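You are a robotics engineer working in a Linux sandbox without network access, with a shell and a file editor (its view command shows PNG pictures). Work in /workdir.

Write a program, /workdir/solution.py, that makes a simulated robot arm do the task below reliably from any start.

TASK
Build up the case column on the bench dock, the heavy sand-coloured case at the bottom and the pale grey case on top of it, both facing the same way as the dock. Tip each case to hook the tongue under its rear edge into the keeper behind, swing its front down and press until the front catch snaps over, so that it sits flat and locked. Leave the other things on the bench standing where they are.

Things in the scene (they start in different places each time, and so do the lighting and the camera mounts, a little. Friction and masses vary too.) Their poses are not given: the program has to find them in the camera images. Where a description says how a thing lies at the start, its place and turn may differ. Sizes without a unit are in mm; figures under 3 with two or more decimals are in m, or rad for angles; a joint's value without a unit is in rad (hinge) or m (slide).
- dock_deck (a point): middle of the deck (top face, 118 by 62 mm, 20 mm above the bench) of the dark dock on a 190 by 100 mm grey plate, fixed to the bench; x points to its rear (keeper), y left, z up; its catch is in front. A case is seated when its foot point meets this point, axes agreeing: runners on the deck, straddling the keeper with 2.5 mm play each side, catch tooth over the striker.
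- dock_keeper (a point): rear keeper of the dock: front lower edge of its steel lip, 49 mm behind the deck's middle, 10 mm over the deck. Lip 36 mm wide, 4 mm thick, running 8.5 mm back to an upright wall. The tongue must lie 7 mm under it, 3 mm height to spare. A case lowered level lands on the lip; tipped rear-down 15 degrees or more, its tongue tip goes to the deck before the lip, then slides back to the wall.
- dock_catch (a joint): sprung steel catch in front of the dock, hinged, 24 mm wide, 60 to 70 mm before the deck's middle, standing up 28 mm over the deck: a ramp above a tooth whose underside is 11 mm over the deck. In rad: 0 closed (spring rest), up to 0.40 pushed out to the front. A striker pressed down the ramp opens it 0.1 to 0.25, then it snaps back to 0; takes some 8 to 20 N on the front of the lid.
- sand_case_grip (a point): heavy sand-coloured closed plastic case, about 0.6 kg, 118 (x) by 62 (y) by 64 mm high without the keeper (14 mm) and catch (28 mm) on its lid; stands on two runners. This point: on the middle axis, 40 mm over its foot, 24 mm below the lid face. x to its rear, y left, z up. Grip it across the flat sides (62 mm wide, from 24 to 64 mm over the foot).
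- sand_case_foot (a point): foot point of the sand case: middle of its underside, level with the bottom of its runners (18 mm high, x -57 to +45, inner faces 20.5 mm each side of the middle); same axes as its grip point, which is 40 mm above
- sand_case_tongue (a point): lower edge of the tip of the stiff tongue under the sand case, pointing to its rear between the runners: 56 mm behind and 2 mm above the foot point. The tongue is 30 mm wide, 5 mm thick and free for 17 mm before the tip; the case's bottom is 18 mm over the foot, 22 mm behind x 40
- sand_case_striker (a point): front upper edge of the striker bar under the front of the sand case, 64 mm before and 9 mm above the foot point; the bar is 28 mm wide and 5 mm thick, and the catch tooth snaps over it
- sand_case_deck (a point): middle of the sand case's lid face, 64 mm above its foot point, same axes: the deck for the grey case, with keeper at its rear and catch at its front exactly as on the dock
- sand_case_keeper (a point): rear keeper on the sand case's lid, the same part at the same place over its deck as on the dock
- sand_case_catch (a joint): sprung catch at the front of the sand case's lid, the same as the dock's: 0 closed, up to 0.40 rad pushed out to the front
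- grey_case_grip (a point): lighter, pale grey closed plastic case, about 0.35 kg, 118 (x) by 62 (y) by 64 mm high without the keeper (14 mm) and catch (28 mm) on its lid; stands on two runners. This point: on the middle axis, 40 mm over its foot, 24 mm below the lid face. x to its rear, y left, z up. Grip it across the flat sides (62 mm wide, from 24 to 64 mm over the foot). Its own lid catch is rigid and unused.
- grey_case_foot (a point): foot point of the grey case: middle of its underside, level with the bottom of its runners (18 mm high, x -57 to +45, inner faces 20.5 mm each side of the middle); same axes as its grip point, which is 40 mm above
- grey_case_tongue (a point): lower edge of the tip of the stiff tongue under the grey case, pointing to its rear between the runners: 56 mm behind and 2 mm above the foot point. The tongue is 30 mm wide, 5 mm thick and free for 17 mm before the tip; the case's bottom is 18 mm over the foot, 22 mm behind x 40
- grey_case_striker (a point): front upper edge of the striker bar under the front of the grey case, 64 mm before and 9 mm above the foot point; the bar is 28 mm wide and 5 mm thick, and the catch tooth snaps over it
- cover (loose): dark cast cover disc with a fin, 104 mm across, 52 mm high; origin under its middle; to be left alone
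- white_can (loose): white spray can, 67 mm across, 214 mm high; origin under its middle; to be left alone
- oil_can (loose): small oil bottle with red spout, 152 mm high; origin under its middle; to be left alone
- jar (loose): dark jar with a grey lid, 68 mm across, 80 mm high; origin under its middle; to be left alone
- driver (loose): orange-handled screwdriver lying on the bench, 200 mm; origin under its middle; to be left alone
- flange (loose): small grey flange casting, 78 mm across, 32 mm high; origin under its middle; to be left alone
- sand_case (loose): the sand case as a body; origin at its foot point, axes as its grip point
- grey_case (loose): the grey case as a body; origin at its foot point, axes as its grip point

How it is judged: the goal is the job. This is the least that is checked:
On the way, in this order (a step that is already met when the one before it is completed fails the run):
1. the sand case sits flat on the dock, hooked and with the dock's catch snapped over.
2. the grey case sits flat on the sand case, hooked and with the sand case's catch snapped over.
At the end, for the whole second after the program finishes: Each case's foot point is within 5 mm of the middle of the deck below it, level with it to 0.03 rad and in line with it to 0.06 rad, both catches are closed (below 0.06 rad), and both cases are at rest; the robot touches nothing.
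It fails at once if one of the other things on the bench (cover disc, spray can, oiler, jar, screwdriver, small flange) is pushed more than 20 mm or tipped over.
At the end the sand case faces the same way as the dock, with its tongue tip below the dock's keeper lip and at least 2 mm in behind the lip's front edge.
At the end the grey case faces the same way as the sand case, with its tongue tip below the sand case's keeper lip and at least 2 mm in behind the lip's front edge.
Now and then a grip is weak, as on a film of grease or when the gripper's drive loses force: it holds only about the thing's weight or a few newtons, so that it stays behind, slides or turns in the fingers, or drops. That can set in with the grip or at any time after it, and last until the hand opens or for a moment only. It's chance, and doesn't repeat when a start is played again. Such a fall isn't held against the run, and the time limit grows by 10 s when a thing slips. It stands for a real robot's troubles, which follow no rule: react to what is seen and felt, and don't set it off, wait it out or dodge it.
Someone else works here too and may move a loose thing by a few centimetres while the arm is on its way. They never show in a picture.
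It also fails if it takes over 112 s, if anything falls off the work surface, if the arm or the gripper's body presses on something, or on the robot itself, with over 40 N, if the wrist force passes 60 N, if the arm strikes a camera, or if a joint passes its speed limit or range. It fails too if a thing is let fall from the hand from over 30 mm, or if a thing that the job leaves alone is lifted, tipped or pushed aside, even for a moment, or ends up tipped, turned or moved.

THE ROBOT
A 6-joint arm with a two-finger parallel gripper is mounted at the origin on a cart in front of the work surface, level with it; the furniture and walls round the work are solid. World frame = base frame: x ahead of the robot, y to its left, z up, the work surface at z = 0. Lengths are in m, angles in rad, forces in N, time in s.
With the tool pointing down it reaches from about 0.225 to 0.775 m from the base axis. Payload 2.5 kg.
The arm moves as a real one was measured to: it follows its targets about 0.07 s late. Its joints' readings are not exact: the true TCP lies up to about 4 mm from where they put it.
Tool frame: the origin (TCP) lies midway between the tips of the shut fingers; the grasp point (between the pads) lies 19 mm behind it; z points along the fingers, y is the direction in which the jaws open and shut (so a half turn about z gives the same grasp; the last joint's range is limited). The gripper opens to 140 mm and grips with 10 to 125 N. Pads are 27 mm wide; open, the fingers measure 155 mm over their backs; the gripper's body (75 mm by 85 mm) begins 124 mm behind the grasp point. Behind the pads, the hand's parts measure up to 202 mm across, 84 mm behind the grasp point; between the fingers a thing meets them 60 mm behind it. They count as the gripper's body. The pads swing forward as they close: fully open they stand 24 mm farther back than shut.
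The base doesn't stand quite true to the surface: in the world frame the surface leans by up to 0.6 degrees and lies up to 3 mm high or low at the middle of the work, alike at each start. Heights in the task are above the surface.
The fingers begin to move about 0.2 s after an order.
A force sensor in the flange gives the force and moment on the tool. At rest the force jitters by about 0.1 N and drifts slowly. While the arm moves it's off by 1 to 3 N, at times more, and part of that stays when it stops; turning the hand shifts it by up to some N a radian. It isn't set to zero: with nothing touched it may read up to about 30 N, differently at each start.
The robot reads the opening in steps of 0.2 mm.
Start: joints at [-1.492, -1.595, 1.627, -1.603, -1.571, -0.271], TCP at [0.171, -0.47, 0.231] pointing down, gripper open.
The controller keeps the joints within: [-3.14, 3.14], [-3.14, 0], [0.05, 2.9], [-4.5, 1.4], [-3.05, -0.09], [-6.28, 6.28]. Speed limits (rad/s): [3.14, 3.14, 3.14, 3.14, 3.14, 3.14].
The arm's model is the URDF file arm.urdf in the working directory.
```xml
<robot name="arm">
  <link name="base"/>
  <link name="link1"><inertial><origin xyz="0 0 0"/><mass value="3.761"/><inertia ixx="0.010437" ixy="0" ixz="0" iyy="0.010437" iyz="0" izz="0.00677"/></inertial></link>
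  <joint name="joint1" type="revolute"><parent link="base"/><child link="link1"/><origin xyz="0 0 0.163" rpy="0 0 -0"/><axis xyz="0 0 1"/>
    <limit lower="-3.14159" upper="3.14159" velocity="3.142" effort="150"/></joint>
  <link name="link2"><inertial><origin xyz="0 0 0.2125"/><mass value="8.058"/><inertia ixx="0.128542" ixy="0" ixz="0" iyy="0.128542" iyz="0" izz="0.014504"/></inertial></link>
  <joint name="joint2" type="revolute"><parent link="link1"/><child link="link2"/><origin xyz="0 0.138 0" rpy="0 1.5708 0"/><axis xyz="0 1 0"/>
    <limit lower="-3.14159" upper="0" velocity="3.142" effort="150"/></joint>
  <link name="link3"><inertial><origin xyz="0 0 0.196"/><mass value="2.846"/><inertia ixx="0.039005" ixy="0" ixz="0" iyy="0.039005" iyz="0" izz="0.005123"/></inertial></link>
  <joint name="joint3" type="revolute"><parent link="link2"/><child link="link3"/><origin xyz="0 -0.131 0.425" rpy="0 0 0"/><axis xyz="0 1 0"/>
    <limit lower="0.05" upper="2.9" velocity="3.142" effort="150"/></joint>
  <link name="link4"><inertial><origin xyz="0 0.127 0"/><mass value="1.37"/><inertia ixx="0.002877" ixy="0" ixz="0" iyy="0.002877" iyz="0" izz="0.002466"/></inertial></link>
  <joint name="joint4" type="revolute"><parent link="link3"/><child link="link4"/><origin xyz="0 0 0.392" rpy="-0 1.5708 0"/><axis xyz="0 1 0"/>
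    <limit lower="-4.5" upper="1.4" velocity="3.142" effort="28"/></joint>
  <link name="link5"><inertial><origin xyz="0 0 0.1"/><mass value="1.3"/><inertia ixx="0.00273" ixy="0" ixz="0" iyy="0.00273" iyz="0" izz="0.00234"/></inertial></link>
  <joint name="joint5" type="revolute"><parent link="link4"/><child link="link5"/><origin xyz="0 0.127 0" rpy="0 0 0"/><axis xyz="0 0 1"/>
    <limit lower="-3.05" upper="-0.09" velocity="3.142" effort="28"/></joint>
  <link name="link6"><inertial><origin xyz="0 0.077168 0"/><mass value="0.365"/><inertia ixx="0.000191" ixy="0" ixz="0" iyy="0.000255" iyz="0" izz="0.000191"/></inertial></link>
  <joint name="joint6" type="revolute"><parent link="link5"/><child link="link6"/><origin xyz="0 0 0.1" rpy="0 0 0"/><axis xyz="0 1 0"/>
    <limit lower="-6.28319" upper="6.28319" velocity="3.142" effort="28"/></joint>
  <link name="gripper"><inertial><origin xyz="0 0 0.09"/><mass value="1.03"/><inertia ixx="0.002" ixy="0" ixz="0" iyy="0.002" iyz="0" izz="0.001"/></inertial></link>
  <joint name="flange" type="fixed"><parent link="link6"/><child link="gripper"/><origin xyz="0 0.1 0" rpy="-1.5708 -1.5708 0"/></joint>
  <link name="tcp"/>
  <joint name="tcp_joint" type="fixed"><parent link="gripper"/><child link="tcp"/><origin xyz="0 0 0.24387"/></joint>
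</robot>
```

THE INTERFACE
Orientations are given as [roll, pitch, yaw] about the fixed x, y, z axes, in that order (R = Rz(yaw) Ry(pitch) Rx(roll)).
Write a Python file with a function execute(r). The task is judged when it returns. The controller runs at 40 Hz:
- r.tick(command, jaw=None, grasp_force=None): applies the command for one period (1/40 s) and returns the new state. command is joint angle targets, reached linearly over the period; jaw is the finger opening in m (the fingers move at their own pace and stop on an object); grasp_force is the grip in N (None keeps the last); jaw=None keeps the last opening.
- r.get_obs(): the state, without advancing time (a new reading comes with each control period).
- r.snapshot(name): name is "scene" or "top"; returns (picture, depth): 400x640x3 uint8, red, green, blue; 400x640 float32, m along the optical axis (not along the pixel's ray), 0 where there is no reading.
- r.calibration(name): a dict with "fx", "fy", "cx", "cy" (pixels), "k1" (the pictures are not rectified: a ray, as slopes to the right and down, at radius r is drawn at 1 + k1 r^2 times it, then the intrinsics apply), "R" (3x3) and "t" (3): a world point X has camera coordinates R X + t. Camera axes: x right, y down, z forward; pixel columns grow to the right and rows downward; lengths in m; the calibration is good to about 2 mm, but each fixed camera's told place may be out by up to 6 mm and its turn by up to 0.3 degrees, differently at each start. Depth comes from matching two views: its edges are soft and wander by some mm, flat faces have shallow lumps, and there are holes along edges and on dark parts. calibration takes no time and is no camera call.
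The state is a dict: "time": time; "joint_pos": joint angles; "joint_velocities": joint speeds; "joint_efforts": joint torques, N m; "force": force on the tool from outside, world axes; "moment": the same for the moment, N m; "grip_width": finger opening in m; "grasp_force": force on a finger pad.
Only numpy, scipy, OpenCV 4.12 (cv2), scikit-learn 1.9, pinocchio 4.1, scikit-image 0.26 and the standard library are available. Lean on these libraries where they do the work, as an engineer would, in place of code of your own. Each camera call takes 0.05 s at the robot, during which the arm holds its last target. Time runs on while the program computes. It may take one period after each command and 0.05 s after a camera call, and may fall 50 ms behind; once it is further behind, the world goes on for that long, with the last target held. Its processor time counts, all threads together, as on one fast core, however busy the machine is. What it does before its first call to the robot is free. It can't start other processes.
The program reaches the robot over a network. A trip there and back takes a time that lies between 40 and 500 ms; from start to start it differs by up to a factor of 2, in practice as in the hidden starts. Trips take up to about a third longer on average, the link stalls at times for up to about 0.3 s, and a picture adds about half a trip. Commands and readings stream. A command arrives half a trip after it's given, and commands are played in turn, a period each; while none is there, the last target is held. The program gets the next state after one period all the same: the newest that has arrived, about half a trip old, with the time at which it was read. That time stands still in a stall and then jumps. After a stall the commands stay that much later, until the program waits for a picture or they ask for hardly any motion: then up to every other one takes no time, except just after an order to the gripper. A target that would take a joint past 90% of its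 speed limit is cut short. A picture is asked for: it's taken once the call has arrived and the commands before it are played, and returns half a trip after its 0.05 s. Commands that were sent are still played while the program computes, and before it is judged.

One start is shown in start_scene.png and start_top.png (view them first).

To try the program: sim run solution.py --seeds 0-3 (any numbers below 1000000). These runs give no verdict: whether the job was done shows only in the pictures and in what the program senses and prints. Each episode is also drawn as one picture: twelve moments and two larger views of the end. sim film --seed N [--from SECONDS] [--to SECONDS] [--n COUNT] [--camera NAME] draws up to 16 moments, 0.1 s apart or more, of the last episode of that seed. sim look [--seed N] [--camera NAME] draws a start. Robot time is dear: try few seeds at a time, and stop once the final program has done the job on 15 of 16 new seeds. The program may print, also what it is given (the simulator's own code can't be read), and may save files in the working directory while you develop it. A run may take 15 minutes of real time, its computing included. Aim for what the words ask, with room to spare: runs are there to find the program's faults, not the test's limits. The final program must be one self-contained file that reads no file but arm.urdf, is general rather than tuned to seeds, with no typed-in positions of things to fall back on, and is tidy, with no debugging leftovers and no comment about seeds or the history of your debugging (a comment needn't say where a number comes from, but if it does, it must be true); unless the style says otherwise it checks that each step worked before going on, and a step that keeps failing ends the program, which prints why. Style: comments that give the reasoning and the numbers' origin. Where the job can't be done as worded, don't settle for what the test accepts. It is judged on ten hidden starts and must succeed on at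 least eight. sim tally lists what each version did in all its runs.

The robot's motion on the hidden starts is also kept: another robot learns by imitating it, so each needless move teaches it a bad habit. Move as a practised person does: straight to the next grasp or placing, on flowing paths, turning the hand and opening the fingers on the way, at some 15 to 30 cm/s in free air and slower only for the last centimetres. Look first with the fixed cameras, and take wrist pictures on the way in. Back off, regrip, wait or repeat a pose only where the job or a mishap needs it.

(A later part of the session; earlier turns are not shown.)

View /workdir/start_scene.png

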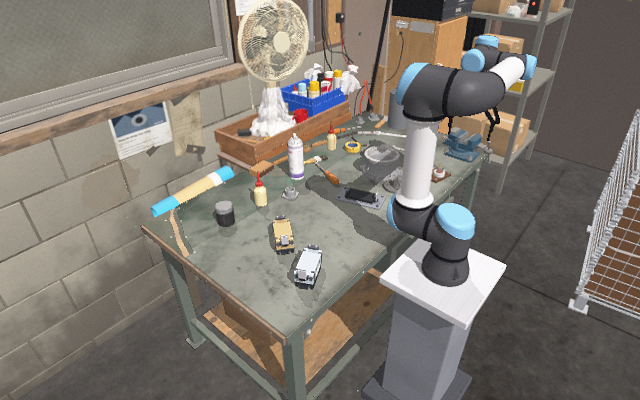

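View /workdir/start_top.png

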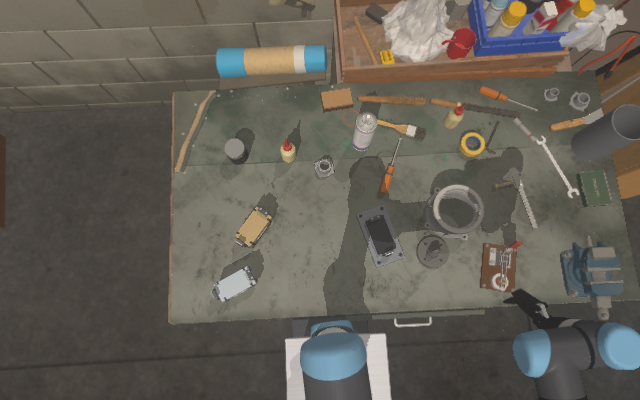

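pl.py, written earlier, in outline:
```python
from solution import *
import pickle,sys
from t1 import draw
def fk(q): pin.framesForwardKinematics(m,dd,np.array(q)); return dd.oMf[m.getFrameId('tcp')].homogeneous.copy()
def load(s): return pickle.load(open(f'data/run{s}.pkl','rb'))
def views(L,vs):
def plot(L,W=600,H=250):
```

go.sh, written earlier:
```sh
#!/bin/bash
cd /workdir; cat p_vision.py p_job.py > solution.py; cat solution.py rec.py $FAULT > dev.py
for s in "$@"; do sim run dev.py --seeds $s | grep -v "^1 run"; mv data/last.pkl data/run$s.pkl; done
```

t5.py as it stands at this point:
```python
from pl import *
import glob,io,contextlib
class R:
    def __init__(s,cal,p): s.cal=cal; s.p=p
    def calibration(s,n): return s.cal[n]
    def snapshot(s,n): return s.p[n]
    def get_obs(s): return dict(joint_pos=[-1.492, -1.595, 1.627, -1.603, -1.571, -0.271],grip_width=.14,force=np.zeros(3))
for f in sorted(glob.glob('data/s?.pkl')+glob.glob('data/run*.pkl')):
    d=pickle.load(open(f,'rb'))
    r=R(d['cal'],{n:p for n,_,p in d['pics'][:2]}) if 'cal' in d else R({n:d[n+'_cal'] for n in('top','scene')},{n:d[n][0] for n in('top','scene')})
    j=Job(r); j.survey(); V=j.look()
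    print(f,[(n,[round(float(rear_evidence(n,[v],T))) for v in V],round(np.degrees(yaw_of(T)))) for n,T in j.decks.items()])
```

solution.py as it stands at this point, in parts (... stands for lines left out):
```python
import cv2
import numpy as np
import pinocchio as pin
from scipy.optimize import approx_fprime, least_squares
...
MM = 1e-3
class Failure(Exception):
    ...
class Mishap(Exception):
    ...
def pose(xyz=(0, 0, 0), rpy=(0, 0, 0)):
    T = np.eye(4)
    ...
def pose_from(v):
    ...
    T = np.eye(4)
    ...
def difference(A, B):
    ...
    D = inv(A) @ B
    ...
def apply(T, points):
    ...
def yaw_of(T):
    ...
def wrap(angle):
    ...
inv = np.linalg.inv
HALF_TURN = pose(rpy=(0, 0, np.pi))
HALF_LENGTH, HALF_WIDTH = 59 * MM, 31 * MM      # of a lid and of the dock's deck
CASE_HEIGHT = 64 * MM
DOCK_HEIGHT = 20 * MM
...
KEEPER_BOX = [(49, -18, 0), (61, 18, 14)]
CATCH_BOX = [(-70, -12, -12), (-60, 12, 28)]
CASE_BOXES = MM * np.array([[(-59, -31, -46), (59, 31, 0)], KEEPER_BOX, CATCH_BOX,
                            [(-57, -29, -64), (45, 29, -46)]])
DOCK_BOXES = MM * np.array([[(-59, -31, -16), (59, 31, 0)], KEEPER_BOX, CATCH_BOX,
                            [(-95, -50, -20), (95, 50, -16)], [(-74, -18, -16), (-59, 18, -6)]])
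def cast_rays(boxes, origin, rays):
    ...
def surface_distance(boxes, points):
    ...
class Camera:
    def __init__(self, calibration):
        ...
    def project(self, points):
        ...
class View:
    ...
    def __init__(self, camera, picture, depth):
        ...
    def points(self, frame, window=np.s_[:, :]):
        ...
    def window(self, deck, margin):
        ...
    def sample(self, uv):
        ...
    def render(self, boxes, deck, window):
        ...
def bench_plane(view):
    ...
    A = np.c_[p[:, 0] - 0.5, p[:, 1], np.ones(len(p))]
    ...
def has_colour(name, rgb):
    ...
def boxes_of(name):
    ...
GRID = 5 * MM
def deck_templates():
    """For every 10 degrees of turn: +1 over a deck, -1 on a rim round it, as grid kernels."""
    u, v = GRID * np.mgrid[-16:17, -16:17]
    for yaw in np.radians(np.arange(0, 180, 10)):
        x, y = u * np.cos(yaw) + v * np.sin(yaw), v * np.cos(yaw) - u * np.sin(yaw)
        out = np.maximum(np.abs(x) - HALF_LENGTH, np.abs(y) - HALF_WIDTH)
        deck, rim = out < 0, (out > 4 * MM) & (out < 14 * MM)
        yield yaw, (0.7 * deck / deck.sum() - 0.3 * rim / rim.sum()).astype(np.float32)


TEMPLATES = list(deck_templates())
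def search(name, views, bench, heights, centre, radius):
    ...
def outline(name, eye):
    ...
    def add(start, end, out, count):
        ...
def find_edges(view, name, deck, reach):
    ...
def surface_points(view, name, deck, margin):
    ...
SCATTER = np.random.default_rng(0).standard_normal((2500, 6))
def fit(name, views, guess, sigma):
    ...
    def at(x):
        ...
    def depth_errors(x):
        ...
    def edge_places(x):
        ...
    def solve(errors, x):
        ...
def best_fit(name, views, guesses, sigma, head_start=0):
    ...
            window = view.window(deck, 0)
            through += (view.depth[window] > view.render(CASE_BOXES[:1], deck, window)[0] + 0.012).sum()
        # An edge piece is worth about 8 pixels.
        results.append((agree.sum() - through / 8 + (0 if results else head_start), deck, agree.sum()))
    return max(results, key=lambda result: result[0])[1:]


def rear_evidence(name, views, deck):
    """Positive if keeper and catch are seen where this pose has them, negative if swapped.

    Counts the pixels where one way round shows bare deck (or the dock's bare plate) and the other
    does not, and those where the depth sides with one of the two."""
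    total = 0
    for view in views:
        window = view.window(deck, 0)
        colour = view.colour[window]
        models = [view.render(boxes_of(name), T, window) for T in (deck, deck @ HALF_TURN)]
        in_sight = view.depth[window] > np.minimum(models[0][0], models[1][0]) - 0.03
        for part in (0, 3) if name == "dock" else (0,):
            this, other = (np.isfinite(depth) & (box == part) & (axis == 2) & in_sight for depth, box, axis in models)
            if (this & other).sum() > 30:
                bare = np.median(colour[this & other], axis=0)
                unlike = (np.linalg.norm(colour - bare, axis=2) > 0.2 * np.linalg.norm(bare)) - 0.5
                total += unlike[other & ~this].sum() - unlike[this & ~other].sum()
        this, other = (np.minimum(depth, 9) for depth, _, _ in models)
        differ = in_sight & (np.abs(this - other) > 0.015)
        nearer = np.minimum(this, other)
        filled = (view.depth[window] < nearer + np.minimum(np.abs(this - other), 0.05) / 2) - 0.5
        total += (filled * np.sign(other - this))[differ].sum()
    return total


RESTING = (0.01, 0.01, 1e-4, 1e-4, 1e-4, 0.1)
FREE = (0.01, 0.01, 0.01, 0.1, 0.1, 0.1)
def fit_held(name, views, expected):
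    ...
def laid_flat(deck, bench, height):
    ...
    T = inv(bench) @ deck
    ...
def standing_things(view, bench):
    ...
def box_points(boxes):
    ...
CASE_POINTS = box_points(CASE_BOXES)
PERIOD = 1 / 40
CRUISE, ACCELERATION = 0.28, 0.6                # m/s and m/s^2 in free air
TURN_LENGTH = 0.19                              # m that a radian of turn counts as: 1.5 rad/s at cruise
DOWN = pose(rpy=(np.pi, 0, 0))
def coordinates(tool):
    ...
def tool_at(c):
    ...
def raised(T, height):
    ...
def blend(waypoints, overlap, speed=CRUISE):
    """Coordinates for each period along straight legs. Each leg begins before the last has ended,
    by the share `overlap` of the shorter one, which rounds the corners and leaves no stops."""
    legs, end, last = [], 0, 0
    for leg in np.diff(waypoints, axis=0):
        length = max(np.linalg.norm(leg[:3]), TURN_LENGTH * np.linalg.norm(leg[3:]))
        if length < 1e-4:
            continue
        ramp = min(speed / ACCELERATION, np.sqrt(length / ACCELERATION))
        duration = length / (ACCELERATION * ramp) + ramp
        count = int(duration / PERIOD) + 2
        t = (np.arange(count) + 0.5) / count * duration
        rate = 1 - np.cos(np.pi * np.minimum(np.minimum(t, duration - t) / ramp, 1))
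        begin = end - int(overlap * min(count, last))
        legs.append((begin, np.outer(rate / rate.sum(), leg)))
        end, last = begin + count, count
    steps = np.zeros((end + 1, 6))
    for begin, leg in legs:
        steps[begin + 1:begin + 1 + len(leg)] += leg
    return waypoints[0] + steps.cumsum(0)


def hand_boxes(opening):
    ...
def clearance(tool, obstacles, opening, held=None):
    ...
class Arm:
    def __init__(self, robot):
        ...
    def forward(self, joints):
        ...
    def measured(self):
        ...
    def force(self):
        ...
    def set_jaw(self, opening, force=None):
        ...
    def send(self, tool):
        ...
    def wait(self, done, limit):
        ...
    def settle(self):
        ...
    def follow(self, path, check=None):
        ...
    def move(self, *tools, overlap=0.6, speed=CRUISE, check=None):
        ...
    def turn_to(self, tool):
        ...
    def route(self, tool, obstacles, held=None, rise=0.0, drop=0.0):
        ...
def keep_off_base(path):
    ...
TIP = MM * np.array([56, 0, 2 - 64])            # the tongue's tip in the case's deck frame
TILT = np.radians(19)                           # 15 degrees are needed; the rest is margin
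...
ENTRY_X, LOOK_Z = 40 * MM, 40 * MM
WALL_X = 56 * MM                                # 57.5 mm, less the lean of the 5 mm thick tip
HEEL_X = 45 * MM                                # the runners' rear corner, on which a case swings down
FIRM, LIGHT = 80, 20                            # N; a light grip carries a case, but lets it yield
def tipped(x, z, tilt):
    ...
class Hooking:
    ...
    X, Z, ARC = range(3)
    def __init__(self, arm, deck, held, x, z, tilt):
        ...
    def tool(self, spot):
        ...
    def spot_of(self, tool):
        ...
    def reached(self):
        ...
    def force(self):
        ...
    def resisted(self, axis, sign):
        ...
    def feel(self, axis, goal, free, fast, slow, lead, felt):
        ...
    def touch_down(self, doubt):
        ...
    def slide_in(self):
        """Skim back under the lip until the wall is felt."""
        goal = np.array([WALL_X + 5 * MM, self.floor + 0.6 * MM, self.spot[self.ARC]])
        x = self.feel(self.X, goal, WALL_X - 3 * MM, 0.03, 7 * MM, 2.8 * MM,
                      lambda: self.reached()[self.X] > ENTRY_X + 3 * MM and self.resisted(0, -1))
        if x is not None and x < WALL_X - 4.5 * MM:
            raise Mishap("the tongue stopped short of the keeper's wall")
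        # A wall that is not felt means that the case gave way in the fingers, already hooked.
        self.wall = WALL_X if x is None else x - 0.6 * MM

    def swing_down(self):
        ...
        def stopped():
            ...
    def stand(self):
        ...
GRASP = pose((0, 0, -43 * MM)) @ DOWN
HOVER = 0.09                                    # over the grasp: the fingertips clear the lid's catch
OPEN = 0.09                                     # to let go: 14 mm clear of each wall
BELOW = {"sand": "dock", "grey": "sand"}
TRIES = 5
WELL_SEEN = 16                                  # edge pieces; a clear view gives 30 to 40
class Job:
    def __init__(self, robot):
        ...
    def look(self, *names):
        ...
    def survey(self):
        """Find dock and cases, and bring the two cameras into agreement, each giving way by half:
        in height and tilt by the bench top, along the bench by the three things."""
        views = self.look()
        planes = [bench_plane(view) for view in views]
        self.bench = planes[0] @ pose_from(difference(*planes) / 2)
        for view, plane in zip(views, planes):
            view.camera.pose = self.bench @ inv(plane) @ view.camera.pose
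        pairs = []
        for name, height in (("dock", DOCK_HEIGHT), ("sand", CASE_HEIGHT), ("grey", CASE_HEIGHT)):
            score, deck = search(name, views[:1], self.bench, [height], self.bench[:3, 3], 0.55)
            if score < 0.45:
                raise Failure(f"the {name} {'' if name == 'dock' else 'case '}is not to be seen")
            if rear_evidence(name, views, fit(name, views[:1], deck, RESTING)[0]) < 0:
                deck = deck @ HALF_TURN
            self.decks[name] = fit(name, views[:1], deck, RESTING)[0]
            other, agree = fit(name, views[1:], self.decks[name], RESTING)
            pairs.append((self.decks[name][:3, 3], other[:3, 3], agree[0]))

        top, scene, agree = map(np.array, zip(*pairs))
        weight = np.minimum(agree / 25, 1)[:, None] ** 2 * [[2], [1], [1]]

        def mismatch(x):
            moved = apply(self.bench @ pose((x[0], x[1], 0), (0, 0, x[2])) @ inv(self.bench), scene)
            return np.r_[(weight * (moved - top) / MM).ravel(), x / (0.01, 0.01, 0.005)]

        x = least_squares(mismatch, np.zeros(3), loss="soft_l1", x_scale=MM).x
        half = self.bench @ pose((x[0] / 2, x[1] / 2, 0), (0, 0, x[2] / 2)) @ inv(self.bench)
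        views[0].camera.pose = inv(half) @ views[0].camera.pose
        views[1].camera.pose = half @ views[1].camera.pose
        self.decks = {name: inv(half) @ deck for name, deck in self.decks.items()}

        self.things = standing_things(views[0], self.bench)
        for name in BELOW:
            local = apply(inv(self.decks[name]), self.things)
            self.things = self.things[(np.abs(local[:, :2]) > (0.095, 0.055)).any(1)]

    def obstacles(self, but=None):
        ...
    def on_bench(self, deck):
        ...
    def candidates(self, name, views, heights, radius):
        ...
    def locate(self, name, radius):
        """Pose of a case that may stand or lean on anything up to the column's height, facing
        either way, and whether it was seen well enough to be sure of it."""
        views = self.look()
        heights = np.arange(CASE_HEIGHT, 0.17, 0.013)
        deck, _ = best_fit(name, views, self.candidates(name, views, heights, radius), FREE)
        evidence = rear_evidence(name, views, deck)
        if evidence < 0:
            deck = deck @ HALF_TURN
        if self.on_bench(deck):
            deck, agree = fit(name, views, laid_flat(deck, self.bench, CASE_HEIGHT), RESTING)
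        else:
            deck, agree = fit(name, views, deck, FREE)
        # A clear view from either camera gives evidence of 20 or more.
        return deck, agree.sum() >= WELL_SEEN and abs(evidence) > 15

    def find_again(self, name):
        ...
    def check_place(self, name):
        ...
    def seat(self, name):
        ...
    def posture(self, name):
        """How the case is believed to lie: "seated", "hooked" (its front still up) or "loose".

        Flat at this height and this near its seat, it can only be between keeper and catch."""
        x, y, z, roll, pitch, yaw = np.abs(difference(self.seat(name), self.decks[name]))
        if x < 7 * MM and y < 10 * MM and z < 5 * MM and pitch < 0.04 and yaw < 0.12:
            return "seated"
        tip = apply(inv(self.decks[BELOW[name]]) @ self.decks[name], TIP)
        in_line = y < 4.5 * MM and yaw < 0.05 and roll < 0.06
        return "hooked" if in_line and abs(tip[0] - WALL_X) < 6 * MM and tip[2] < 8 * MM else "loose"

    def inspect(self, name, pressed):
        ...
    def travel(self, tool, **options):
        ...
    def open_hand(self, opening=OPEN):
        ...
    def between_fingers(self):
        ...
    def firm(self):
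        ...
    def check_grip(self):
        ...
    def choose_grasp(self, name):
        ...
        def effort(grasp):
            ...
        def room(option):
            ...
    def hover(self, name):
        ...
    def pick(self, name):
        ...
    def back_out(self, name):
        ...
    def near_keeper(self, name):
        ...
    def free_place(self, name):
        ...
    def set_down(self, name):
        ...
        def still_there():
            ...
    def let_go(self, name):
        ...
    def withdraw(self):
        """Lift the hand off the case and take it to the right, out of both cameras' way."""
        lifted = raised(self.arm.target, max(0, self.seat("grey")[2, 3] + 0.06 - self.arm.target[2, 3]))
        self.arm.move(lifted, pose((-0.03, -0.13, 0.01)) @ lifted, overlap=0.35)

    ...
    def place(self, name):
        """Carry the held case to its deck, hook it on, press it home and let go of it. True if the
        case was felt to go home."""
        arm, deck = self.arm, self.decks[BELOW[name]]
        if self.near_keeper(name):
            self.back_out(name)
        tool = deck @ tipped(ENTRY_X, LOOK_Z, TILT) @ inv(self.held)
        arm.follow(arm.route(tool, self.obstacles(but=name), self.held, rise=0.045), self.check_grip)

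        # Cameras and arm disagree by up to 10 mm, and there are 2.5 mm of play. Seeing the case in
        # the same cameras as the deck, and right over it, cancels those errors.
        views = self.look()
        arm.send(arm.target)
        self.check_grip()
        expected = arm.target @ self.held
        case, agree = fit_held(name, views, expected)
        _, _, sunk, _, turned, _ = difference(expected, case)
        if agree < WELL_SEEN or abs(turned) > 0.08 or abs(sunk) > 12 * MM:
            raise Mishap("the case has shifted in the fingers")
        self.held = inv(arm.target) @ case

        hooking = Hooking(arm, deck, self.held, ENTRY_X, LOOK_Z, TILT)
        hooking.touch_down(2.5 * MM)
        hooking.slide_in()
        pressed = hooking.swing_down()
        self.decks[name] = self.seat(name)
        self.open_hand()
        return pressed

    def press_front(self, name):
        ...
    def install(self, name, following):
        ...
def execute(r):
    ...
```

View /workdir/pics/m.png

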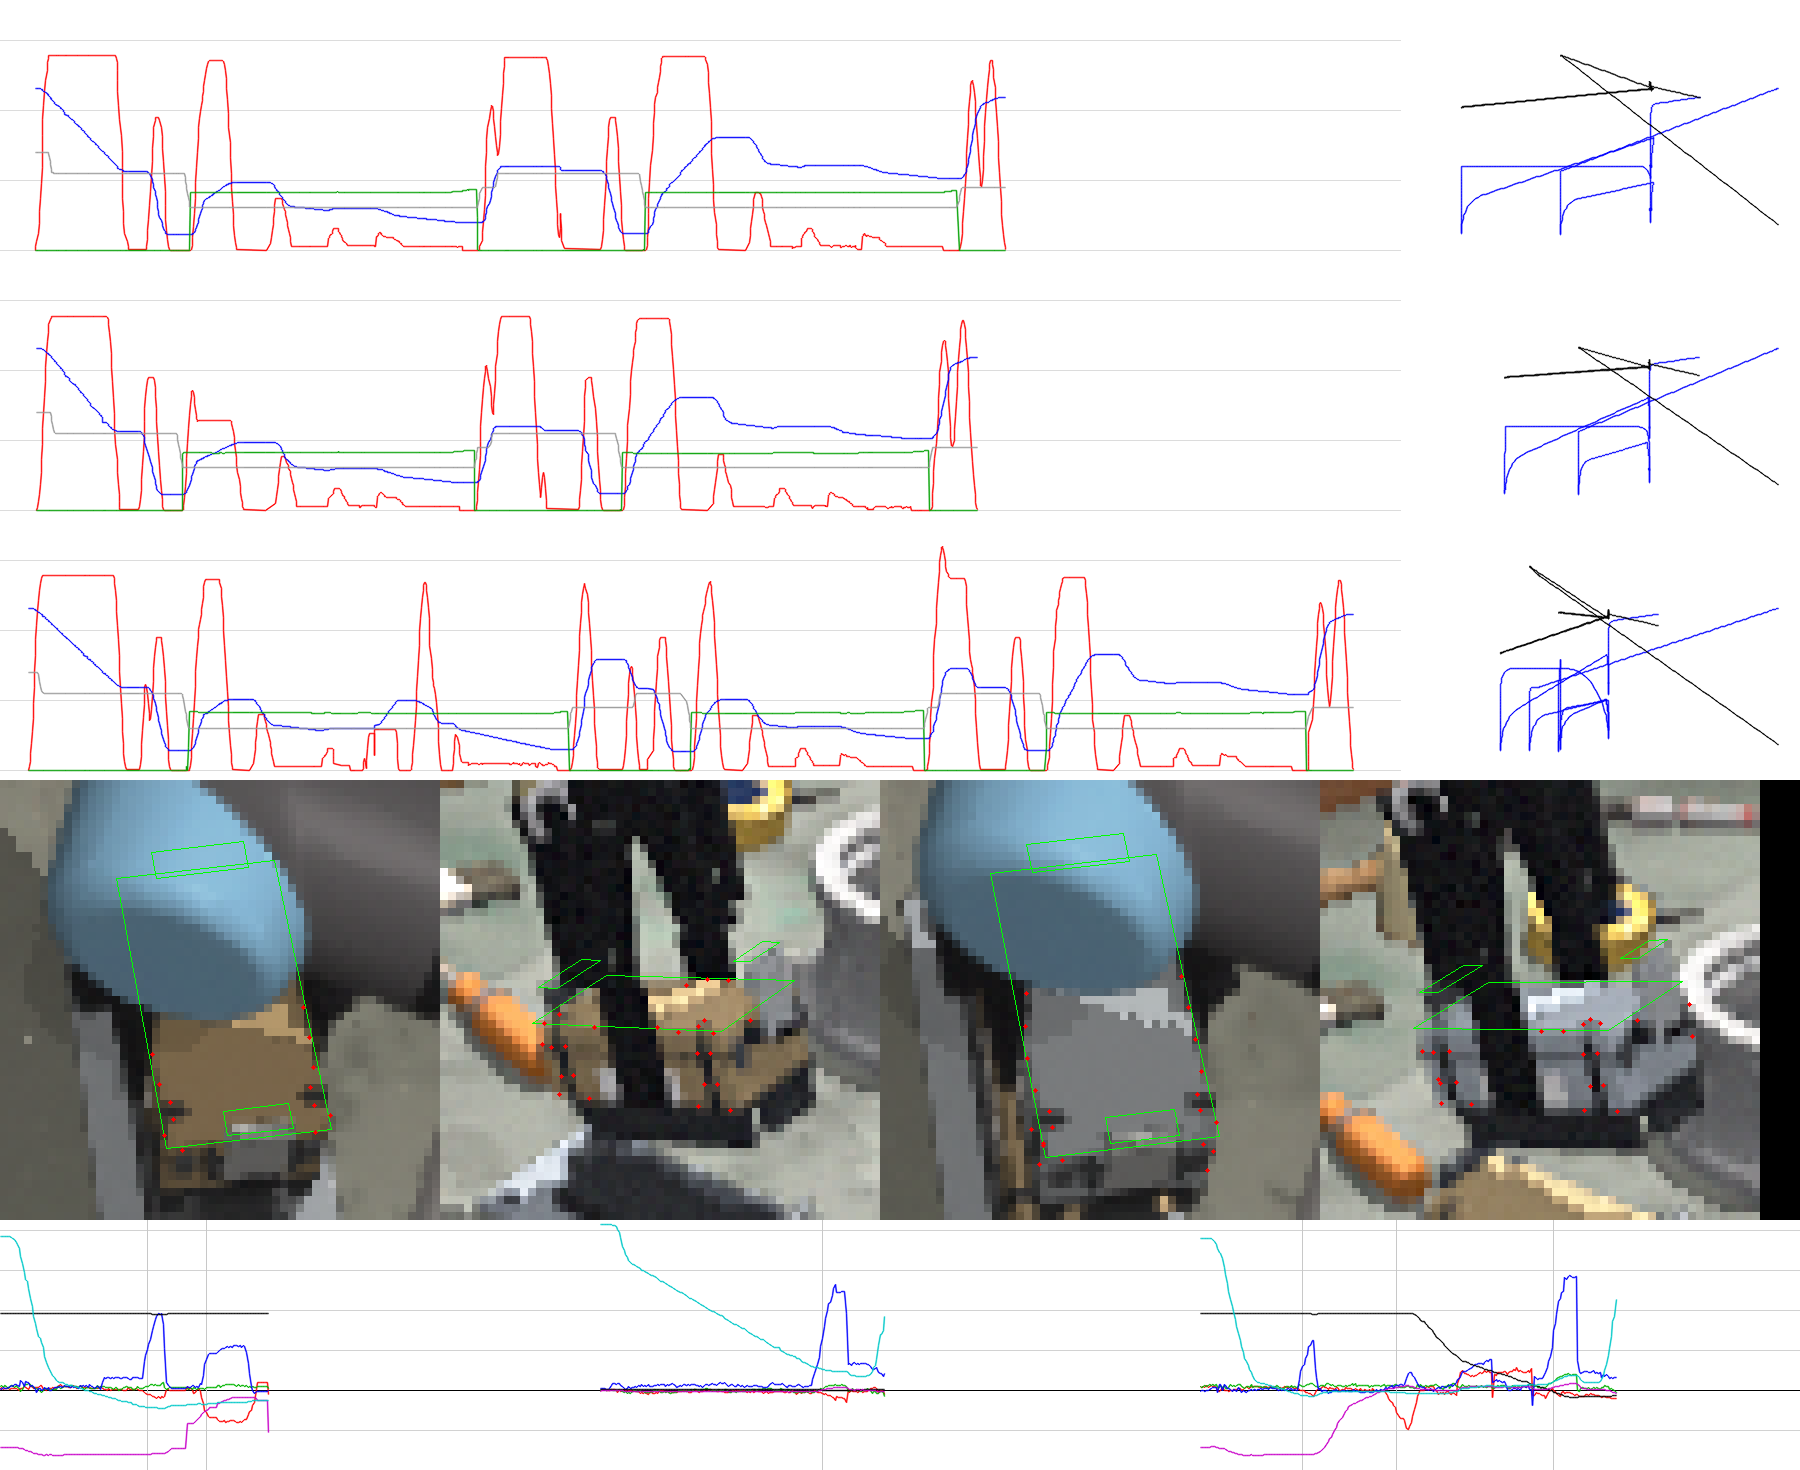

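```bash
cd /workdir; cat > t8.py <<'E'
from pl import *
import solution as S, glob
src=open('solution.py').read()
class R:
    def __init__(s,cal,p): s.cal=cal; s.p=p
    def calibration(s,n): return s.cal[n]
    def snapshot(s,n): return s.p[n]
    def get_obs(s): return dict(joint_pos=[-1.492, -1.595, 1.627, -1.603, -1.571, -0.271],grip_width=.14,force=np.zeros(3))
sc=np.array([1e3]*3+[57.3]*3)
for h in ('-16','-14','-12'):
    M={}; exec(src.replace('-16',h).replace('mgrid[%s:17, %s:17]'%(h,h),'mgrid[-16:17, -16:17]'),M); out=[]
    for s in (100,101,102,103,104,2,3,14,17):
        L=load(s); j=M['Job'](R(L['cal'],{n:p for n,_,p in L['pics'][:2]})); j.survey(); V=j.look(); D=j.decks['dock']
        dd=difference(D,M['fit']('dock',V[1:],D,RESTING)[0])*sc
        mk=lambda e:[View(j.cameras[L['pics'][i][0]],*L['pics'][i][2]) for _,i in e[3]]
        e=[e for e in L['ev'] if e[0]=='fit' and e[5][4]==.005][0]; a=M['fit_held']('sand',mk(e),e[6])[0]
        D0=[e for e in L['ev'] if e[0]=='feel'][0][4]
        ch=apply(inv(D)@a,TIP)-apply(inv(D0)@e[6],TIP)
        e=[e for e in L['ev'] if e[0]=='fit' and e[2]=='sand' and e[5][4] in(.025,.06)][0]; b=M['fit']('sand',mk(e),D@pose((0,0,.064)),e[5])[0]
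        f=difference(D@pose((0,0,.064)),b)*sc
        out.append(np.r_[dd[:2],ch*1e3,f[:3],f[1]-ch[1]*1e3])
    print(h,'dock scene-vs-top xy | held change xyz | seated xyz | lateral outcome\n',np.mean(out,0),'\n',np.std(out,0),np.array(out)[:,-1])
E
OMP_NUM_THREADS=1 python t8.py
```

```text
-16 dock scene-vs-top xy | held change xyz | seated xyz | lateral outcome
 [ 0.1 -0.7 -0.  -0.1  0.  -0.5 -0.7 -1.4 -0.6] 
 [0.2 0.7 0.1 0.1 0.1 0.4 0.6 0.7 0.6] [-1.1 -2.2 -0.6 -0.7  0.  -0.7  0.  -0.2 -0.2]
-14 dock scene-vs-top xy | held change xyz | seated xyz | lateral outcome
 [ 0.   0.   0.3 -0.2  0.6 -0.2 -0.9 -0.7 -0.7] 
 [0.1 0.7 0.2 0.1 0.3 0.3 0.6 0.6 0.6] [-1.2 -2.1 -0.6 -0.8 -0.1 -0.9 -0.1 -0.4 -0.3]
-12 dock scene-vs-top xy | held change xyz | seated xyz | lateral outcome
 [-0.1  0.6  0.6 -0.3  1.1  0.1 -1.1 -0.1 -0.8] 
 [0.2 0.7 0.3 0.1 0.5 0.3 0.6 0.6 0.6] [-1.2 -2.2 -0.5 -1.  -0.2 -0.8 -0.3 -0.5 -0.2]
```

```bash
cd /workdir; sed -i 's/-16)/-14)/g; s/z = -16 if/z = -14 if/' p_vision.py; grep -n -- "-16\|-14" p_vision.py
python - <<'E'
s=open('p_job.py').read()
s=s.replace("ramp = min(speed / ACCELERATION, np.sqrt(length / ACCELERATION))\n        duration = length / (ACCELERATION * ramp) + ramp","ramp = max(0.25, min(speed / ACCELERATION, np.sqrt(length / ACCELERATION)))\n        duration = max(ramp, length / speed) + ramp")
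s=s.replace("overlap=0.35)","overlap=0.55)").replace("z < 5 * MM and pitch","z < 6 * MM and pitch").replace("self.touch_down(2.5","self.touch_down(3").replace("hooking.touch_down(2.5 * MM)","hooking.touch_down(2.5 * MM)")
open('p_job.py','w').write(s)
E
cat > f3.py <<'E'
_n={'sand':0,'grey':0}
_cg=Job.check_grip; _pl=Job.place
def _p(s,name): _n['cur']=name; return _pl(s,name)
Job.place=_p
def _c(s):
    n=_n['cur']; d=np.linalg.norm((s.arm.target-s.decks['dock'])[:2,3])
    if _n[n]==0 and d<(0.15 if n=='sand' else 0.012): _n[n]=1; s.arm.set_jaw(.07)
    elif 0<_n[n]<10:
        _n[n]+=1
        if _n[n]==9: s.arm.set_jaw(0)
    _cg(s)
Job.check_grip=_c
E
FAULT=f3.py ./go.sh 106
```

```text
69:DOCK_BOXES = MM * np.array([[(-59, -31, -14), (59, 31, 0)], KEEPER_BOX, CATCH_BOX,
70:                            [(-95, -50, -20), (95, 50, -14)], [(-74, -18, -14), (-59, 18, -6)]])
179:    u, v = GRID * np.mgrid[-16:17, -16:17]
230:            z = -14 if side_seen else 0
232:            add((-90, 49.5 * s, -14), (90, 49.5 * s, -14), (0, s, 0), 8)
233:            add((94.5 * s, -45, -14), (94.5 * s, 45, -14), (s, 0, 0), 6)
417:    guesses = [expected @ pose((x, 0, 0)) for x in (0, -14 * MM, 14 * MM)]
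seed 106: ran (84.08 s, 3.19 s of it while the program computed)
  peaks (forces smoothed over 0.04 s; joint_speed as a share of its limit): {'wrist_N': 36.14, 'joint_speed': 0.48}
  printed:
       rear dock 11
       rear grey 33
       best sand [ 0.   1.3  0.   0.  -0.   0.1] 23 sig 0.0001
    sand case: the grip has gone weak
       best sand [ 3.6 -3.9 -0.7  0.4 -2.5  0. ] 25 sig 0.1
       rear sand 30
       best sand [ 0.7  0.1 -0.   0.   0.  -0.8] 22 sig 0.0001
       best sand [ 3.6 -1.2 -0.5 -0.  -0.  -0. ] 37 sig 0.08
       feel 1 -1.38 F [1.3 0.8 3.7] t 17.1 dur 1.775
       feel 0 51.33 F [-4.   0.6  0.8] t 17.9 dur 0.775
    sand case: the tongue stopped short of the keeper's wall
       feel 1 0.51 F [ 2.2 -0.1 10.6] t 25.9 dur 4.125
       best sand [-9.7  7.4 -0.4  1.5 -1.2  5.3] 31 sig 0.1
       rear sand 17
       best sand [-0.5 -0.  -0.   0.  -0.   0.1] 31 sig 0.0001
       best sand [-0.9 -0.9 -1.5 -0.  -0.7  0.1] 37 sig 0.08
       feel 1 -1.72 F [ 0.7 -1.1  3.9] t 34.3 dur 1.85
       feel 0 51.34 F [-4.  -1.1  0.7] t 35.1 dur 0.775
    sand case: the tongue stopped short of the keeper's wall
       feel 1 -0.99 F [ 2.4 -1.3 12.5] t 44.0 dur 5.175
       best sand [-8.9  6.6  0.4  0.1 -0.2  9.2] 37 sig 0.1
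       rear sand 26
       best sand [-0.5  0.  -0.   0.  -0.   0.1] 33 sig 0.0001
       best sand [-0.  -0.5 -2.5 -0.   0.2 -0.1] 35 sig 0.08
       feel 1 -2.13 F [0.4 1.  4. ] t 52.5 dur 1.925
       feel 0 51.28 F [-3.6  0.7  1. ] t 53.3 dur 0.775
    sand case: the tongue stopped short of the keeper's wall
       feel 1 -1.29 F [ 2.7 -0.8  9.1] t 61.9 dur 4.975
       best sand [-9.1  9.2 -1.1  0.1  0.4 -2.6] 33 sig 0.1
       rear sand 14
       best sand [-2.1  4.5 -0.4 -1.1 -0.2 -2.2] 67 sig 0.1
       rear sand 42
       best sand [-0.3 -0.5 -0.  -0.   0.  -0.6] 32 sig 0.0001
       best sand [ 0.2 -0.8 -1.8  0.   0.8 -0.1] 38 sig 0.08
       feel 1 -1.51 F [1.1 0.5 4.6] t 74.1 dur 1.8
       feel 0 51.61 F [-4.5  0.3  1.1] t 74.9 dur 0.8
       feel 2 -0.45 F [-4.9  0.8 12.6] t 77.4 dur 2.475
       best sand [-8.4  0.1 -0.9  0.  -0.7 -0.5] 58 sig 0.025
       best sand [-0.5  0.   5.8  0.6 -0.9 -3. ] 59 sig 0.1
       rear sand 76
    the sand case is not locked yet
    stopped: the sand case could not be seated in 5 tries
    done at 80.3
    FINAL sand(earlier) [-8.7  0.1 -1.1  0.8 -0.7 -1.1]  grey/sand [ 9.9  2.5  0.7 -0.8  3.7  0.9] [11 13]
seed 106 drawn, picture: /workdir/pics/film_21_106.png
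```

```bash
cd /workdir; cat > t9.py <<'E'
from pl import *
L=load(sys.argv[1]); ims=[]
E=[e for e in L['ev'] if e[0]=='fit' and e[1]==2]
for e in E:
    print(e[2],e[3][0][1],e[6][:3,3]*1e3,np.degrees(yaw_of(e[6])),difference(e[4],e[6])*[1e3,1e3,1e3,57,57,57],e[7]); ims.append(draw(views(L,e[3])[0],e[2],e[6],8,36))
cv2.imwrite('pics/m.png',np.vstack([np.hstack(ims[i:i+3]) for i in (0,6)]))
E
python t9.py 106
```

View /workdir/pics/m.png

```text
dock 0 [522.4 -10.6  22.8] 168.0135036849766 [ 2.4  0.9 -0.  -0.  -0.  -2. ] [44]
dock 0 [522.4 -10.6  22.8] 168.0135036849766 [ 2.4  0.9 -0.  -0.  -0.  -2. ] [44]
dock 1 [525.8  -3.2  22.9] 168.23754683478938 [-1.8 -8.  -0.   0.   0.   0.2] [38]
sand 0 [594.1  98.5  68.1] 158.74352757218165 [-4.5 -0.6 -0.  -0.  -0.  -1.3] [28]
sand 0 [594.1  98.5  68.1] -21.180017433396603 [ 4.5  0.6 -0.   0.   0.  -1.2] [28]
sand 1 [597.7 107.6  68.2] -20.96145008771547 [ 0.   9.8 -0.   0.  -0.   0.2] [21]
grey 0 [480.6 331.8  69.5] 1.2561609497674908 [ 0.9  2.4 -0.  -0.  -0.   1.2] [36]
grey 0 [480.6 331.8  69.5] 1.2561609497674908 [ 0.9  2.4 -0.  -0.  -0.   1.2] [36]
grey 1 [483.1 340.   69.6] 1.1673829004856378 [ 2.6  8.2  0.  -0.   0.  -0.1] [34]
```

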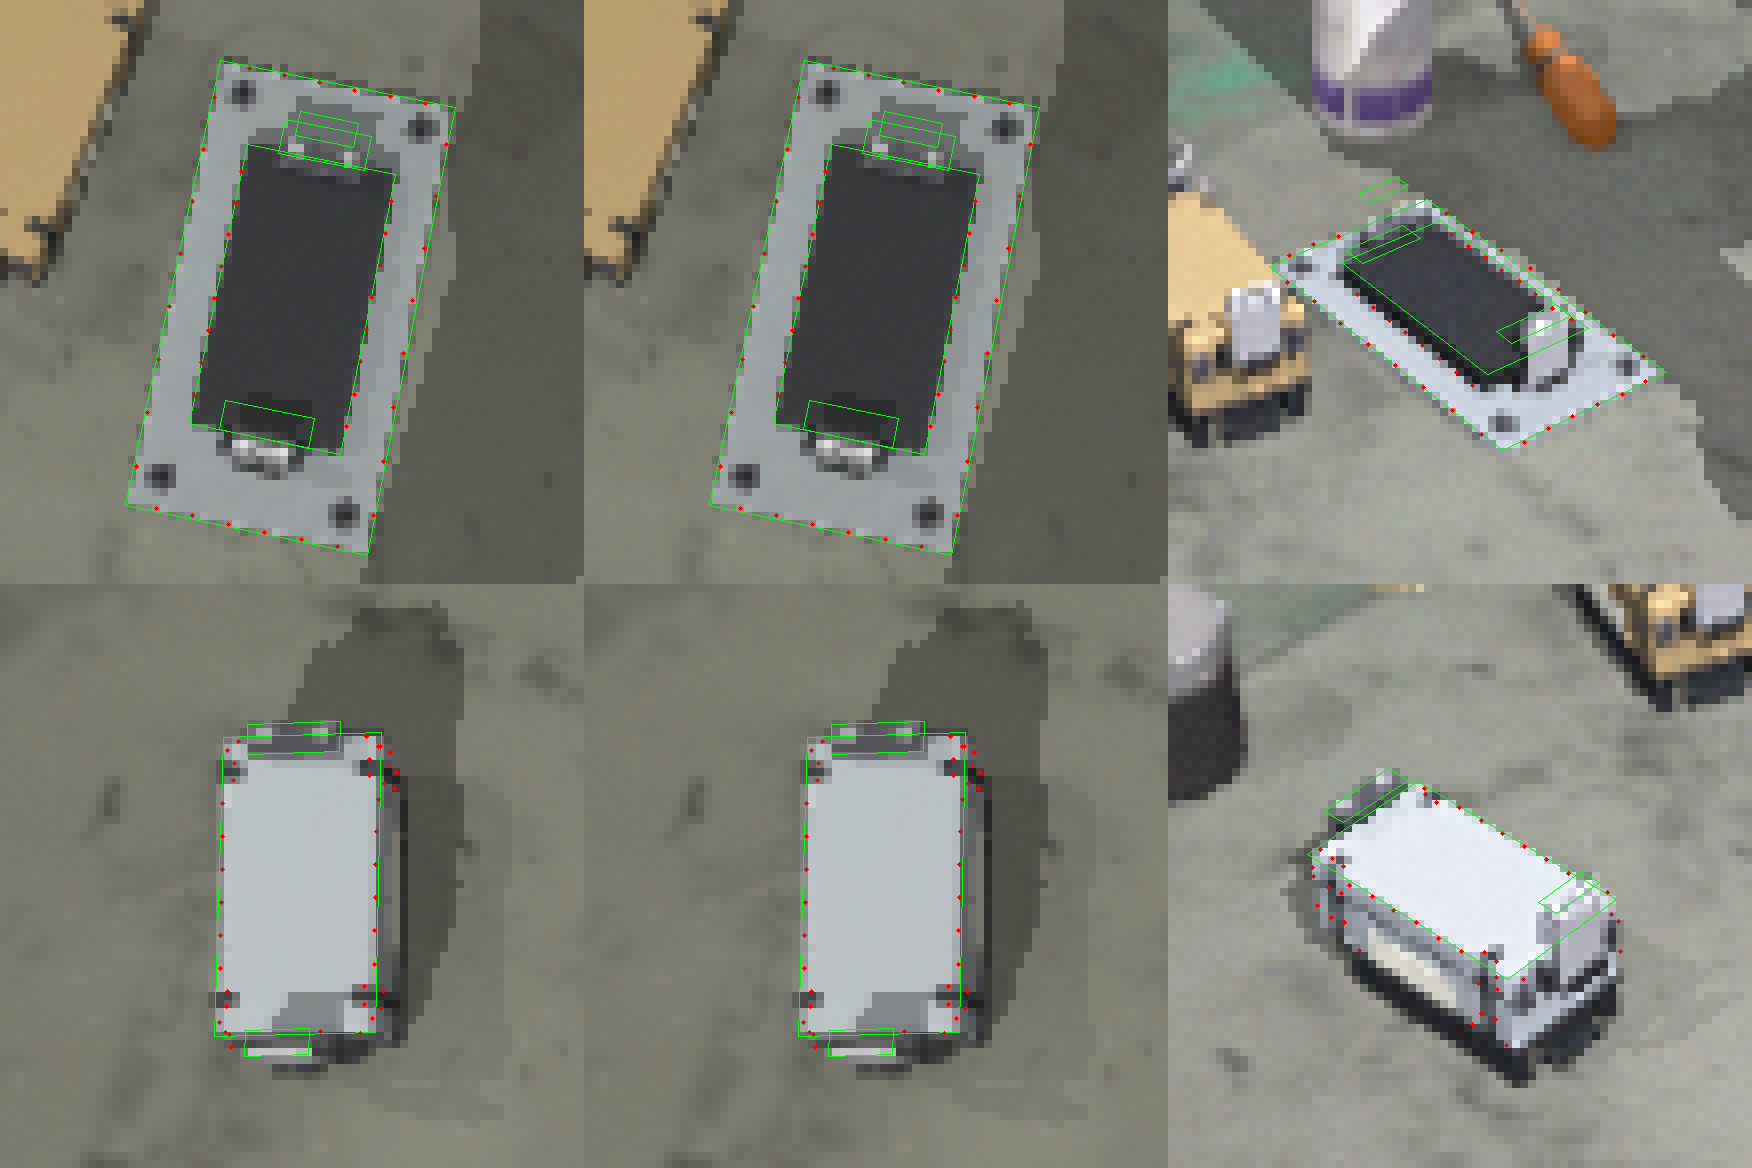

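```bash
cd /workdir; cat > t10.py <<'E'
from pl import *
import glob
def comp(name,view,deck):
    window = view.window(deck, 0); colour = view.colour[window]; out=[]
    models = [view.render(boxes_of(name), T, window) for T in (deck, deck @ HALF_TURN)]
    in_sight = view.depth[window] > np.minimum(models[0][0], models[1][0]) - 0.03
    for part in (0, 3) if name == "dock" else (0,):
        this, other = (np.isfinite(depth) & (box == part) & (axis == 2) & in_sight for depth, box, axis in models)
        bare = np.median(colour[this & other], axis=0)
        unlike = (np.linalg.norm(colour - bare, axis=2) > 0.2 * np.linalg.norm(bare)) - 0.5
        out.append(unlike[other & ~this].sum() - unlike[this & ~other].sum())
    this, other = (np.minimum(depth, 9) for depth, _, _ in models)
    differ = in_sight & (np.abs(this - other) > 0.015)
    filled = (view.depth[window] < np.minimum(this, other) + np.minimum(np.abs(this - other), 0.05) / 2) - 0.5
    out.append((filled * np.sign(other - this))[differ].sum())
    return [int(o) for o in out]
for f in sorted(glob.glob('data/run*.pkl')):
    L=pickle.load(open(f,'rb')); E=[e for e in L['ev'] if e[0]=='fit' and e[1]==2]; line=f[8:-4].ljust(4)
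    for i in (0,3,6):
        name=E[i][2]; row=[]
        for e in E[i+1:i+3]:
            v=views(L,e[3])[0]; T=e[6]@(HALF_TURN if '106' in f and i==0 else np.eye(4))
            a,n=fit(name,[v],T,RESTING); b,m=fit(name,[v],T@HALF_TURN,RESTING)
            row.append((comp(name,v,a),-sum(comp(name,v,b))))
        line+=f' {name} {row}'
    print(line)
E
cat p_vision.py p_job.py > solution.py; OMP_NUM_THREADS=1 python t10.py
```

```text
0    dock [([24, 23, 19], 66), ([9, 6, 22], 37)] sand [([34, 31], 64), ([18, 31], 51)] grey [([30, 22], 52), ([6, 37], 43)]
100  dock [([26, 28, 18], 72), ([9, 13, 21], 43)] sand [([32, 24], 56), ([15, 20], 35)] grey [([31, 14], 45), ([15, 24], 39)]
101  dock [([15, 21, 23], 60), ([9, 13, 9], 31)] sand [([29, 17], 47), ([15, 33], 40)] grey [([35, 26], 62), ([20, 48], 69)]
102  dock [([29, 27, 23], 79), ([12, 13, 19], 43)] sand [([31, 22], 52), ([9, 27], 38)] grey [([40, 27], 67), ([16, 29], 43)]
103  dock [([20, 20, 22], 63), ([12, 12, 13], 36)] sand [([34, 26], 60), ([17, 40], 53)] grey [([33, 29], 62), ([11, 22], 33)]
104  dock [([26, 29, 21], 76), ([10, 6, 14], 30)] sand [([32, 21], 53), ([13, 43], 55)] grey [([36, 30], 67), ([11, 27], 37)]
105  dock [([7, 26, 17], 44), ([12, 13, 16], 43)] sand [([32, 26], 59), ([11, 28], 39)] grey [([34, 25], 59), ([20, 52], 72)]
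106  dock [([2, -16, 17], 4), ([-2, 0, 8], 5)] sand [([13, 25], 38), ([-4, 23], 19)] grey [([9, 25], 36), ([1, 47], 46)]
11   dock [([26, 29, 19], 73), ([8, 7, 15], 29)] sand [([35, 18], 53), ([5, 53], 55)] grey [([17, 17], 35), ([3, 25], 31)]
14   dock [([17, 15, 22], 54), ([3, 6, 25], 33)] sand [([33, 22], 55), ([19, 34], 54)] grey [([27, 24], 49), ([12, 28], 42)]
17   dock [([16, 27, 16], 59), ([12, 8, 17], 37)] sand [([29, 19], 48), ([15, 69], 82)] grey [([34, 25], 59), ([8, 34], 41)]
18   dock [([19, 16, 25], 61), ([10, 11, 22], 38)] sand [([31, 20], 51), ([17, 24], 39)] grey [([27, 15], 42), ([12, 7], 18)]
2    dock [([27, 29, 24], 81), ([13, 14, 23], 44)] sand [([36, 29], 65), ([21, 30], 55)] grey [([15, 15], 31), ([3, 46], 45)]
3    dock [([10, 22, 19], 49), ([7, 12, 18], 39)] sand [([34, 29], 62), ([11, 22], 32)] grey [([28, 21], 51), ([14, 35], 48)]
```

```bash
cd /workdir; python - <<'E'
s=open('p_vision.py').read()
def rep(a,b,new):
    global s
    i=s.index(a); j=s.index(b,i); s=s[:i]+new+s[j:]
def sub(a,b):
    global s
    assert a in s,a
    s=s.replace(a,b)
rep("def rear_evidence(","RESTING =",'''def rear_evidence(name, view, deck):
    """Positive if keeper and catch are seen where this pose has them, negative if swapped.

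    The pixels vote at which the two ways round differ: by their depth, and by whether they show
    bare deck. Colour counts for less, as a long shadow can pass for steel."""
    window = view.window(deck, 0)
    colour, depth = view.colour[window], view.depth[window]
    models = [view.render(boxes_of(name), T, window) for T in (deck, deck @ HALF_TURN)]
    this, other = (np.minimum(model[0], 9) for model in models)
    nearer, gap = np.minimum(this, other), np.abs(this - other)
    in_sight = depth > nearer - 0.03
    filled = (depth < nearer + np.minimum(gap, 0.05) / 2) - 0.5
    total = (filled * np.sign(other - this))[in_sight & (gap > 0.015)].sum()

    this, other = (np.isfinite(hit) & (box == 0) & (axis == 2) & in_sight for hit, box, axis in models)
    if (this & other).sum() > 30:
        bare = np.median(colour[this & other], axis=0)
        unlike = (np.linalg.norm(colour - bare, axis=2) > 0.2 * np.linalg.norm(bare)) - 0.5
        total += 0.4 * (unlike[other & ~this].sum() - unlike[this & ~other].sum())
    return total


''')
sub(", [(-74, -18, -14), (-59, 18, -6)]])","])")
open('p_vision.py','w').write(s)
s=open('p_job.py').read()
rep("            if rear_evidence(name, views, fit(","        top, scene, agree =",'''            # Until they are aligned, each camera has a pose of its own for the thing.
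            deck = fit(name, views[:1], deck, RESTING)[0]
            other, agree = fit(name, views[1:], deck, RESTING)
            if rear_evidence(name, views[0], deck) + rear_evidence(name, views[1], other) < 0:
                deck = fit(name, views[:1], deck @ HALF_TURN, RESTING)[0]
                other, agree = fit(name, views[1:], other @ HALF_TURN, RESTING)
            self.decks[name] = deck
            pairs.append((deck[:3, 3], other[:3, 3], agree[0]))

''')
sub("evidence = rear_evidence(name, views, deck)","evidence = sum(rear_evidence(name, view, deck) for view in views)")
sub("evidence of 20 or more","evidence of about 15 to 60"); sub("abs(evidence) > 15","abs(evidence) > 10")
sub("WALL_X - 4.5 * MM","WALL_X - 3.5 * MM")
open('p_job.py','w').write(s)
E
cat p_vision.py p_job.py > solution.py; sed -i 's/rear_evidence(n,\[v\],T)/rear_evidence(n,v,T)/' t5.py; python t5.py; sed -i 's/abs(s)<55/abs(s)<13/' rec.py; FAULT=f3.py ./go.sh 106
```

```text
data/run0.pkl [('dock', [29, 26], -6), ('sand', [44, 40], 85), ('grey', [34, 41], -55)]
data/run100.pkl [('dock', [28, 23], 12), ('sand', [37, 26], 60), ('grey', [26, 33], 162)]
data/run101.pkl [('dock', [30, 13], 3), ('sand', [30, 41], -118), ('grey', [41, 60], 25)]
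data/run102.pkl [('dock', [35, 23], -11), ('sand', [35, 34], -16), ('grey', [43, 37], 119)]
data/run103.pkl [('dock', [31, 17], 13), ('sand', [40, 50], 9), ('grey', [43, 28], 14)]
data/run104.pkl [('dock', [34, 20], -13), ('sand', [34, 50], -52), ('grey', [46, 28], 102)]
data/run105.pkl [('dock', [18, 22], 0), ('sand', [39, 37], 2), ('grey', [39, 60], 13)]
data/run106.pkl [('dock', [20, 7], -12), ('sand', [30, 23], -21), ('grey', [31, 50], 1)]
data/run11.pkl [('dock', [30, 18], -15), ('sand', [33, 44], -60), ('grey', [25, 30], 166)]
data/run14.pkl [('dock', [29, 26], 13), ('sand', [36, 44], -171), ('grey', [35, 34], 163)]
data/run17.pkl [('dock', [24, 21], -5), ('sand', [31, 73], -22), ('grey', [38, 41], -20)]
data/run18.pkl [('dock', [34, 28], -4), ('sand', [32, 32], 152), ('grey', [26, 15], 119)]
data/run2.pkl [('dock', [35, 22], 15), ('sand', [44, 42], 82), ('grey', [21, 41], -79)]
data/run3.pkl [('dock', [23, 20], 3), ('sand', [44, 29], 96), ('grey', [33, 44], -169)]
data/s0.pkl [('dock', [29, 22], -6), ('sand', [44, 35], 85), ('grey', [28, 45], -55)]
data/s1.pkl [('dock', [40, 28], 15), ('sand', [35, 24], -127), ('grey', [42, 32], 105)]
data/s2.pkl [('dock', [36, 15], 15), ('sand', [41, 40], 82), ('grey', [24, 34], -79)]
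data/s3.pkl [('dock', [22, 21], 3), ('sand', [40, 18], 96), ('grey', [32, 43], -169)]
seed 106: ran (27.85 s, 1.55 s of it while the program computed)
  peaks (forces smoothed over 0.04 s; joint_speed as a share of its limit): {'wrist_N': 18.9, 'joint_speed': 0.51}
  printed:
       rear dock -7
       best sand [-0.1  1.4 -0.   0.  -0.   0.2] 22 sig 0.0001
    sand case: the case has left the hand
       search sand 0.27
       best sand [ 2.  10.3  7.9 10.8  2.8 -4.2] 15 sig 0.1
       rear sand -22
       rear sand 10
       best sand [-1.   1.  -4.2  0.   2.9  0. ] 12 sig 0.08
    sand case: the case has shifted in the fingers
       feel 1 7.14 F [-2.6 -0.5  9.6] t 19.9 dur 3.6
       search sand 0.37
       best sand [ 6.9 -0.4 -2.9  0.1 -1.2 -1.9] 8 sig 0.1
       rear sand 0
       rear sand 9
       search sand 0.23
       best sand [  6.5 -10.7  -2.5  -1.9  -0.1   7.7] 30 sig 0.1
       rear sand -6
       rear sand 10
    stopped: the sand case is not to be seen standing upright
    done at 24.2
    FINAL sand(earlier) [  5.8 127.5 -15.4  -0.   -0.    0. ]  grey/sand [  -4.9 -129.1   15.8   -0.    -0.3   -0.1] [ 6 11]
seed 106 drawn, picture: /workdir/pics/film_22_106.png
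```

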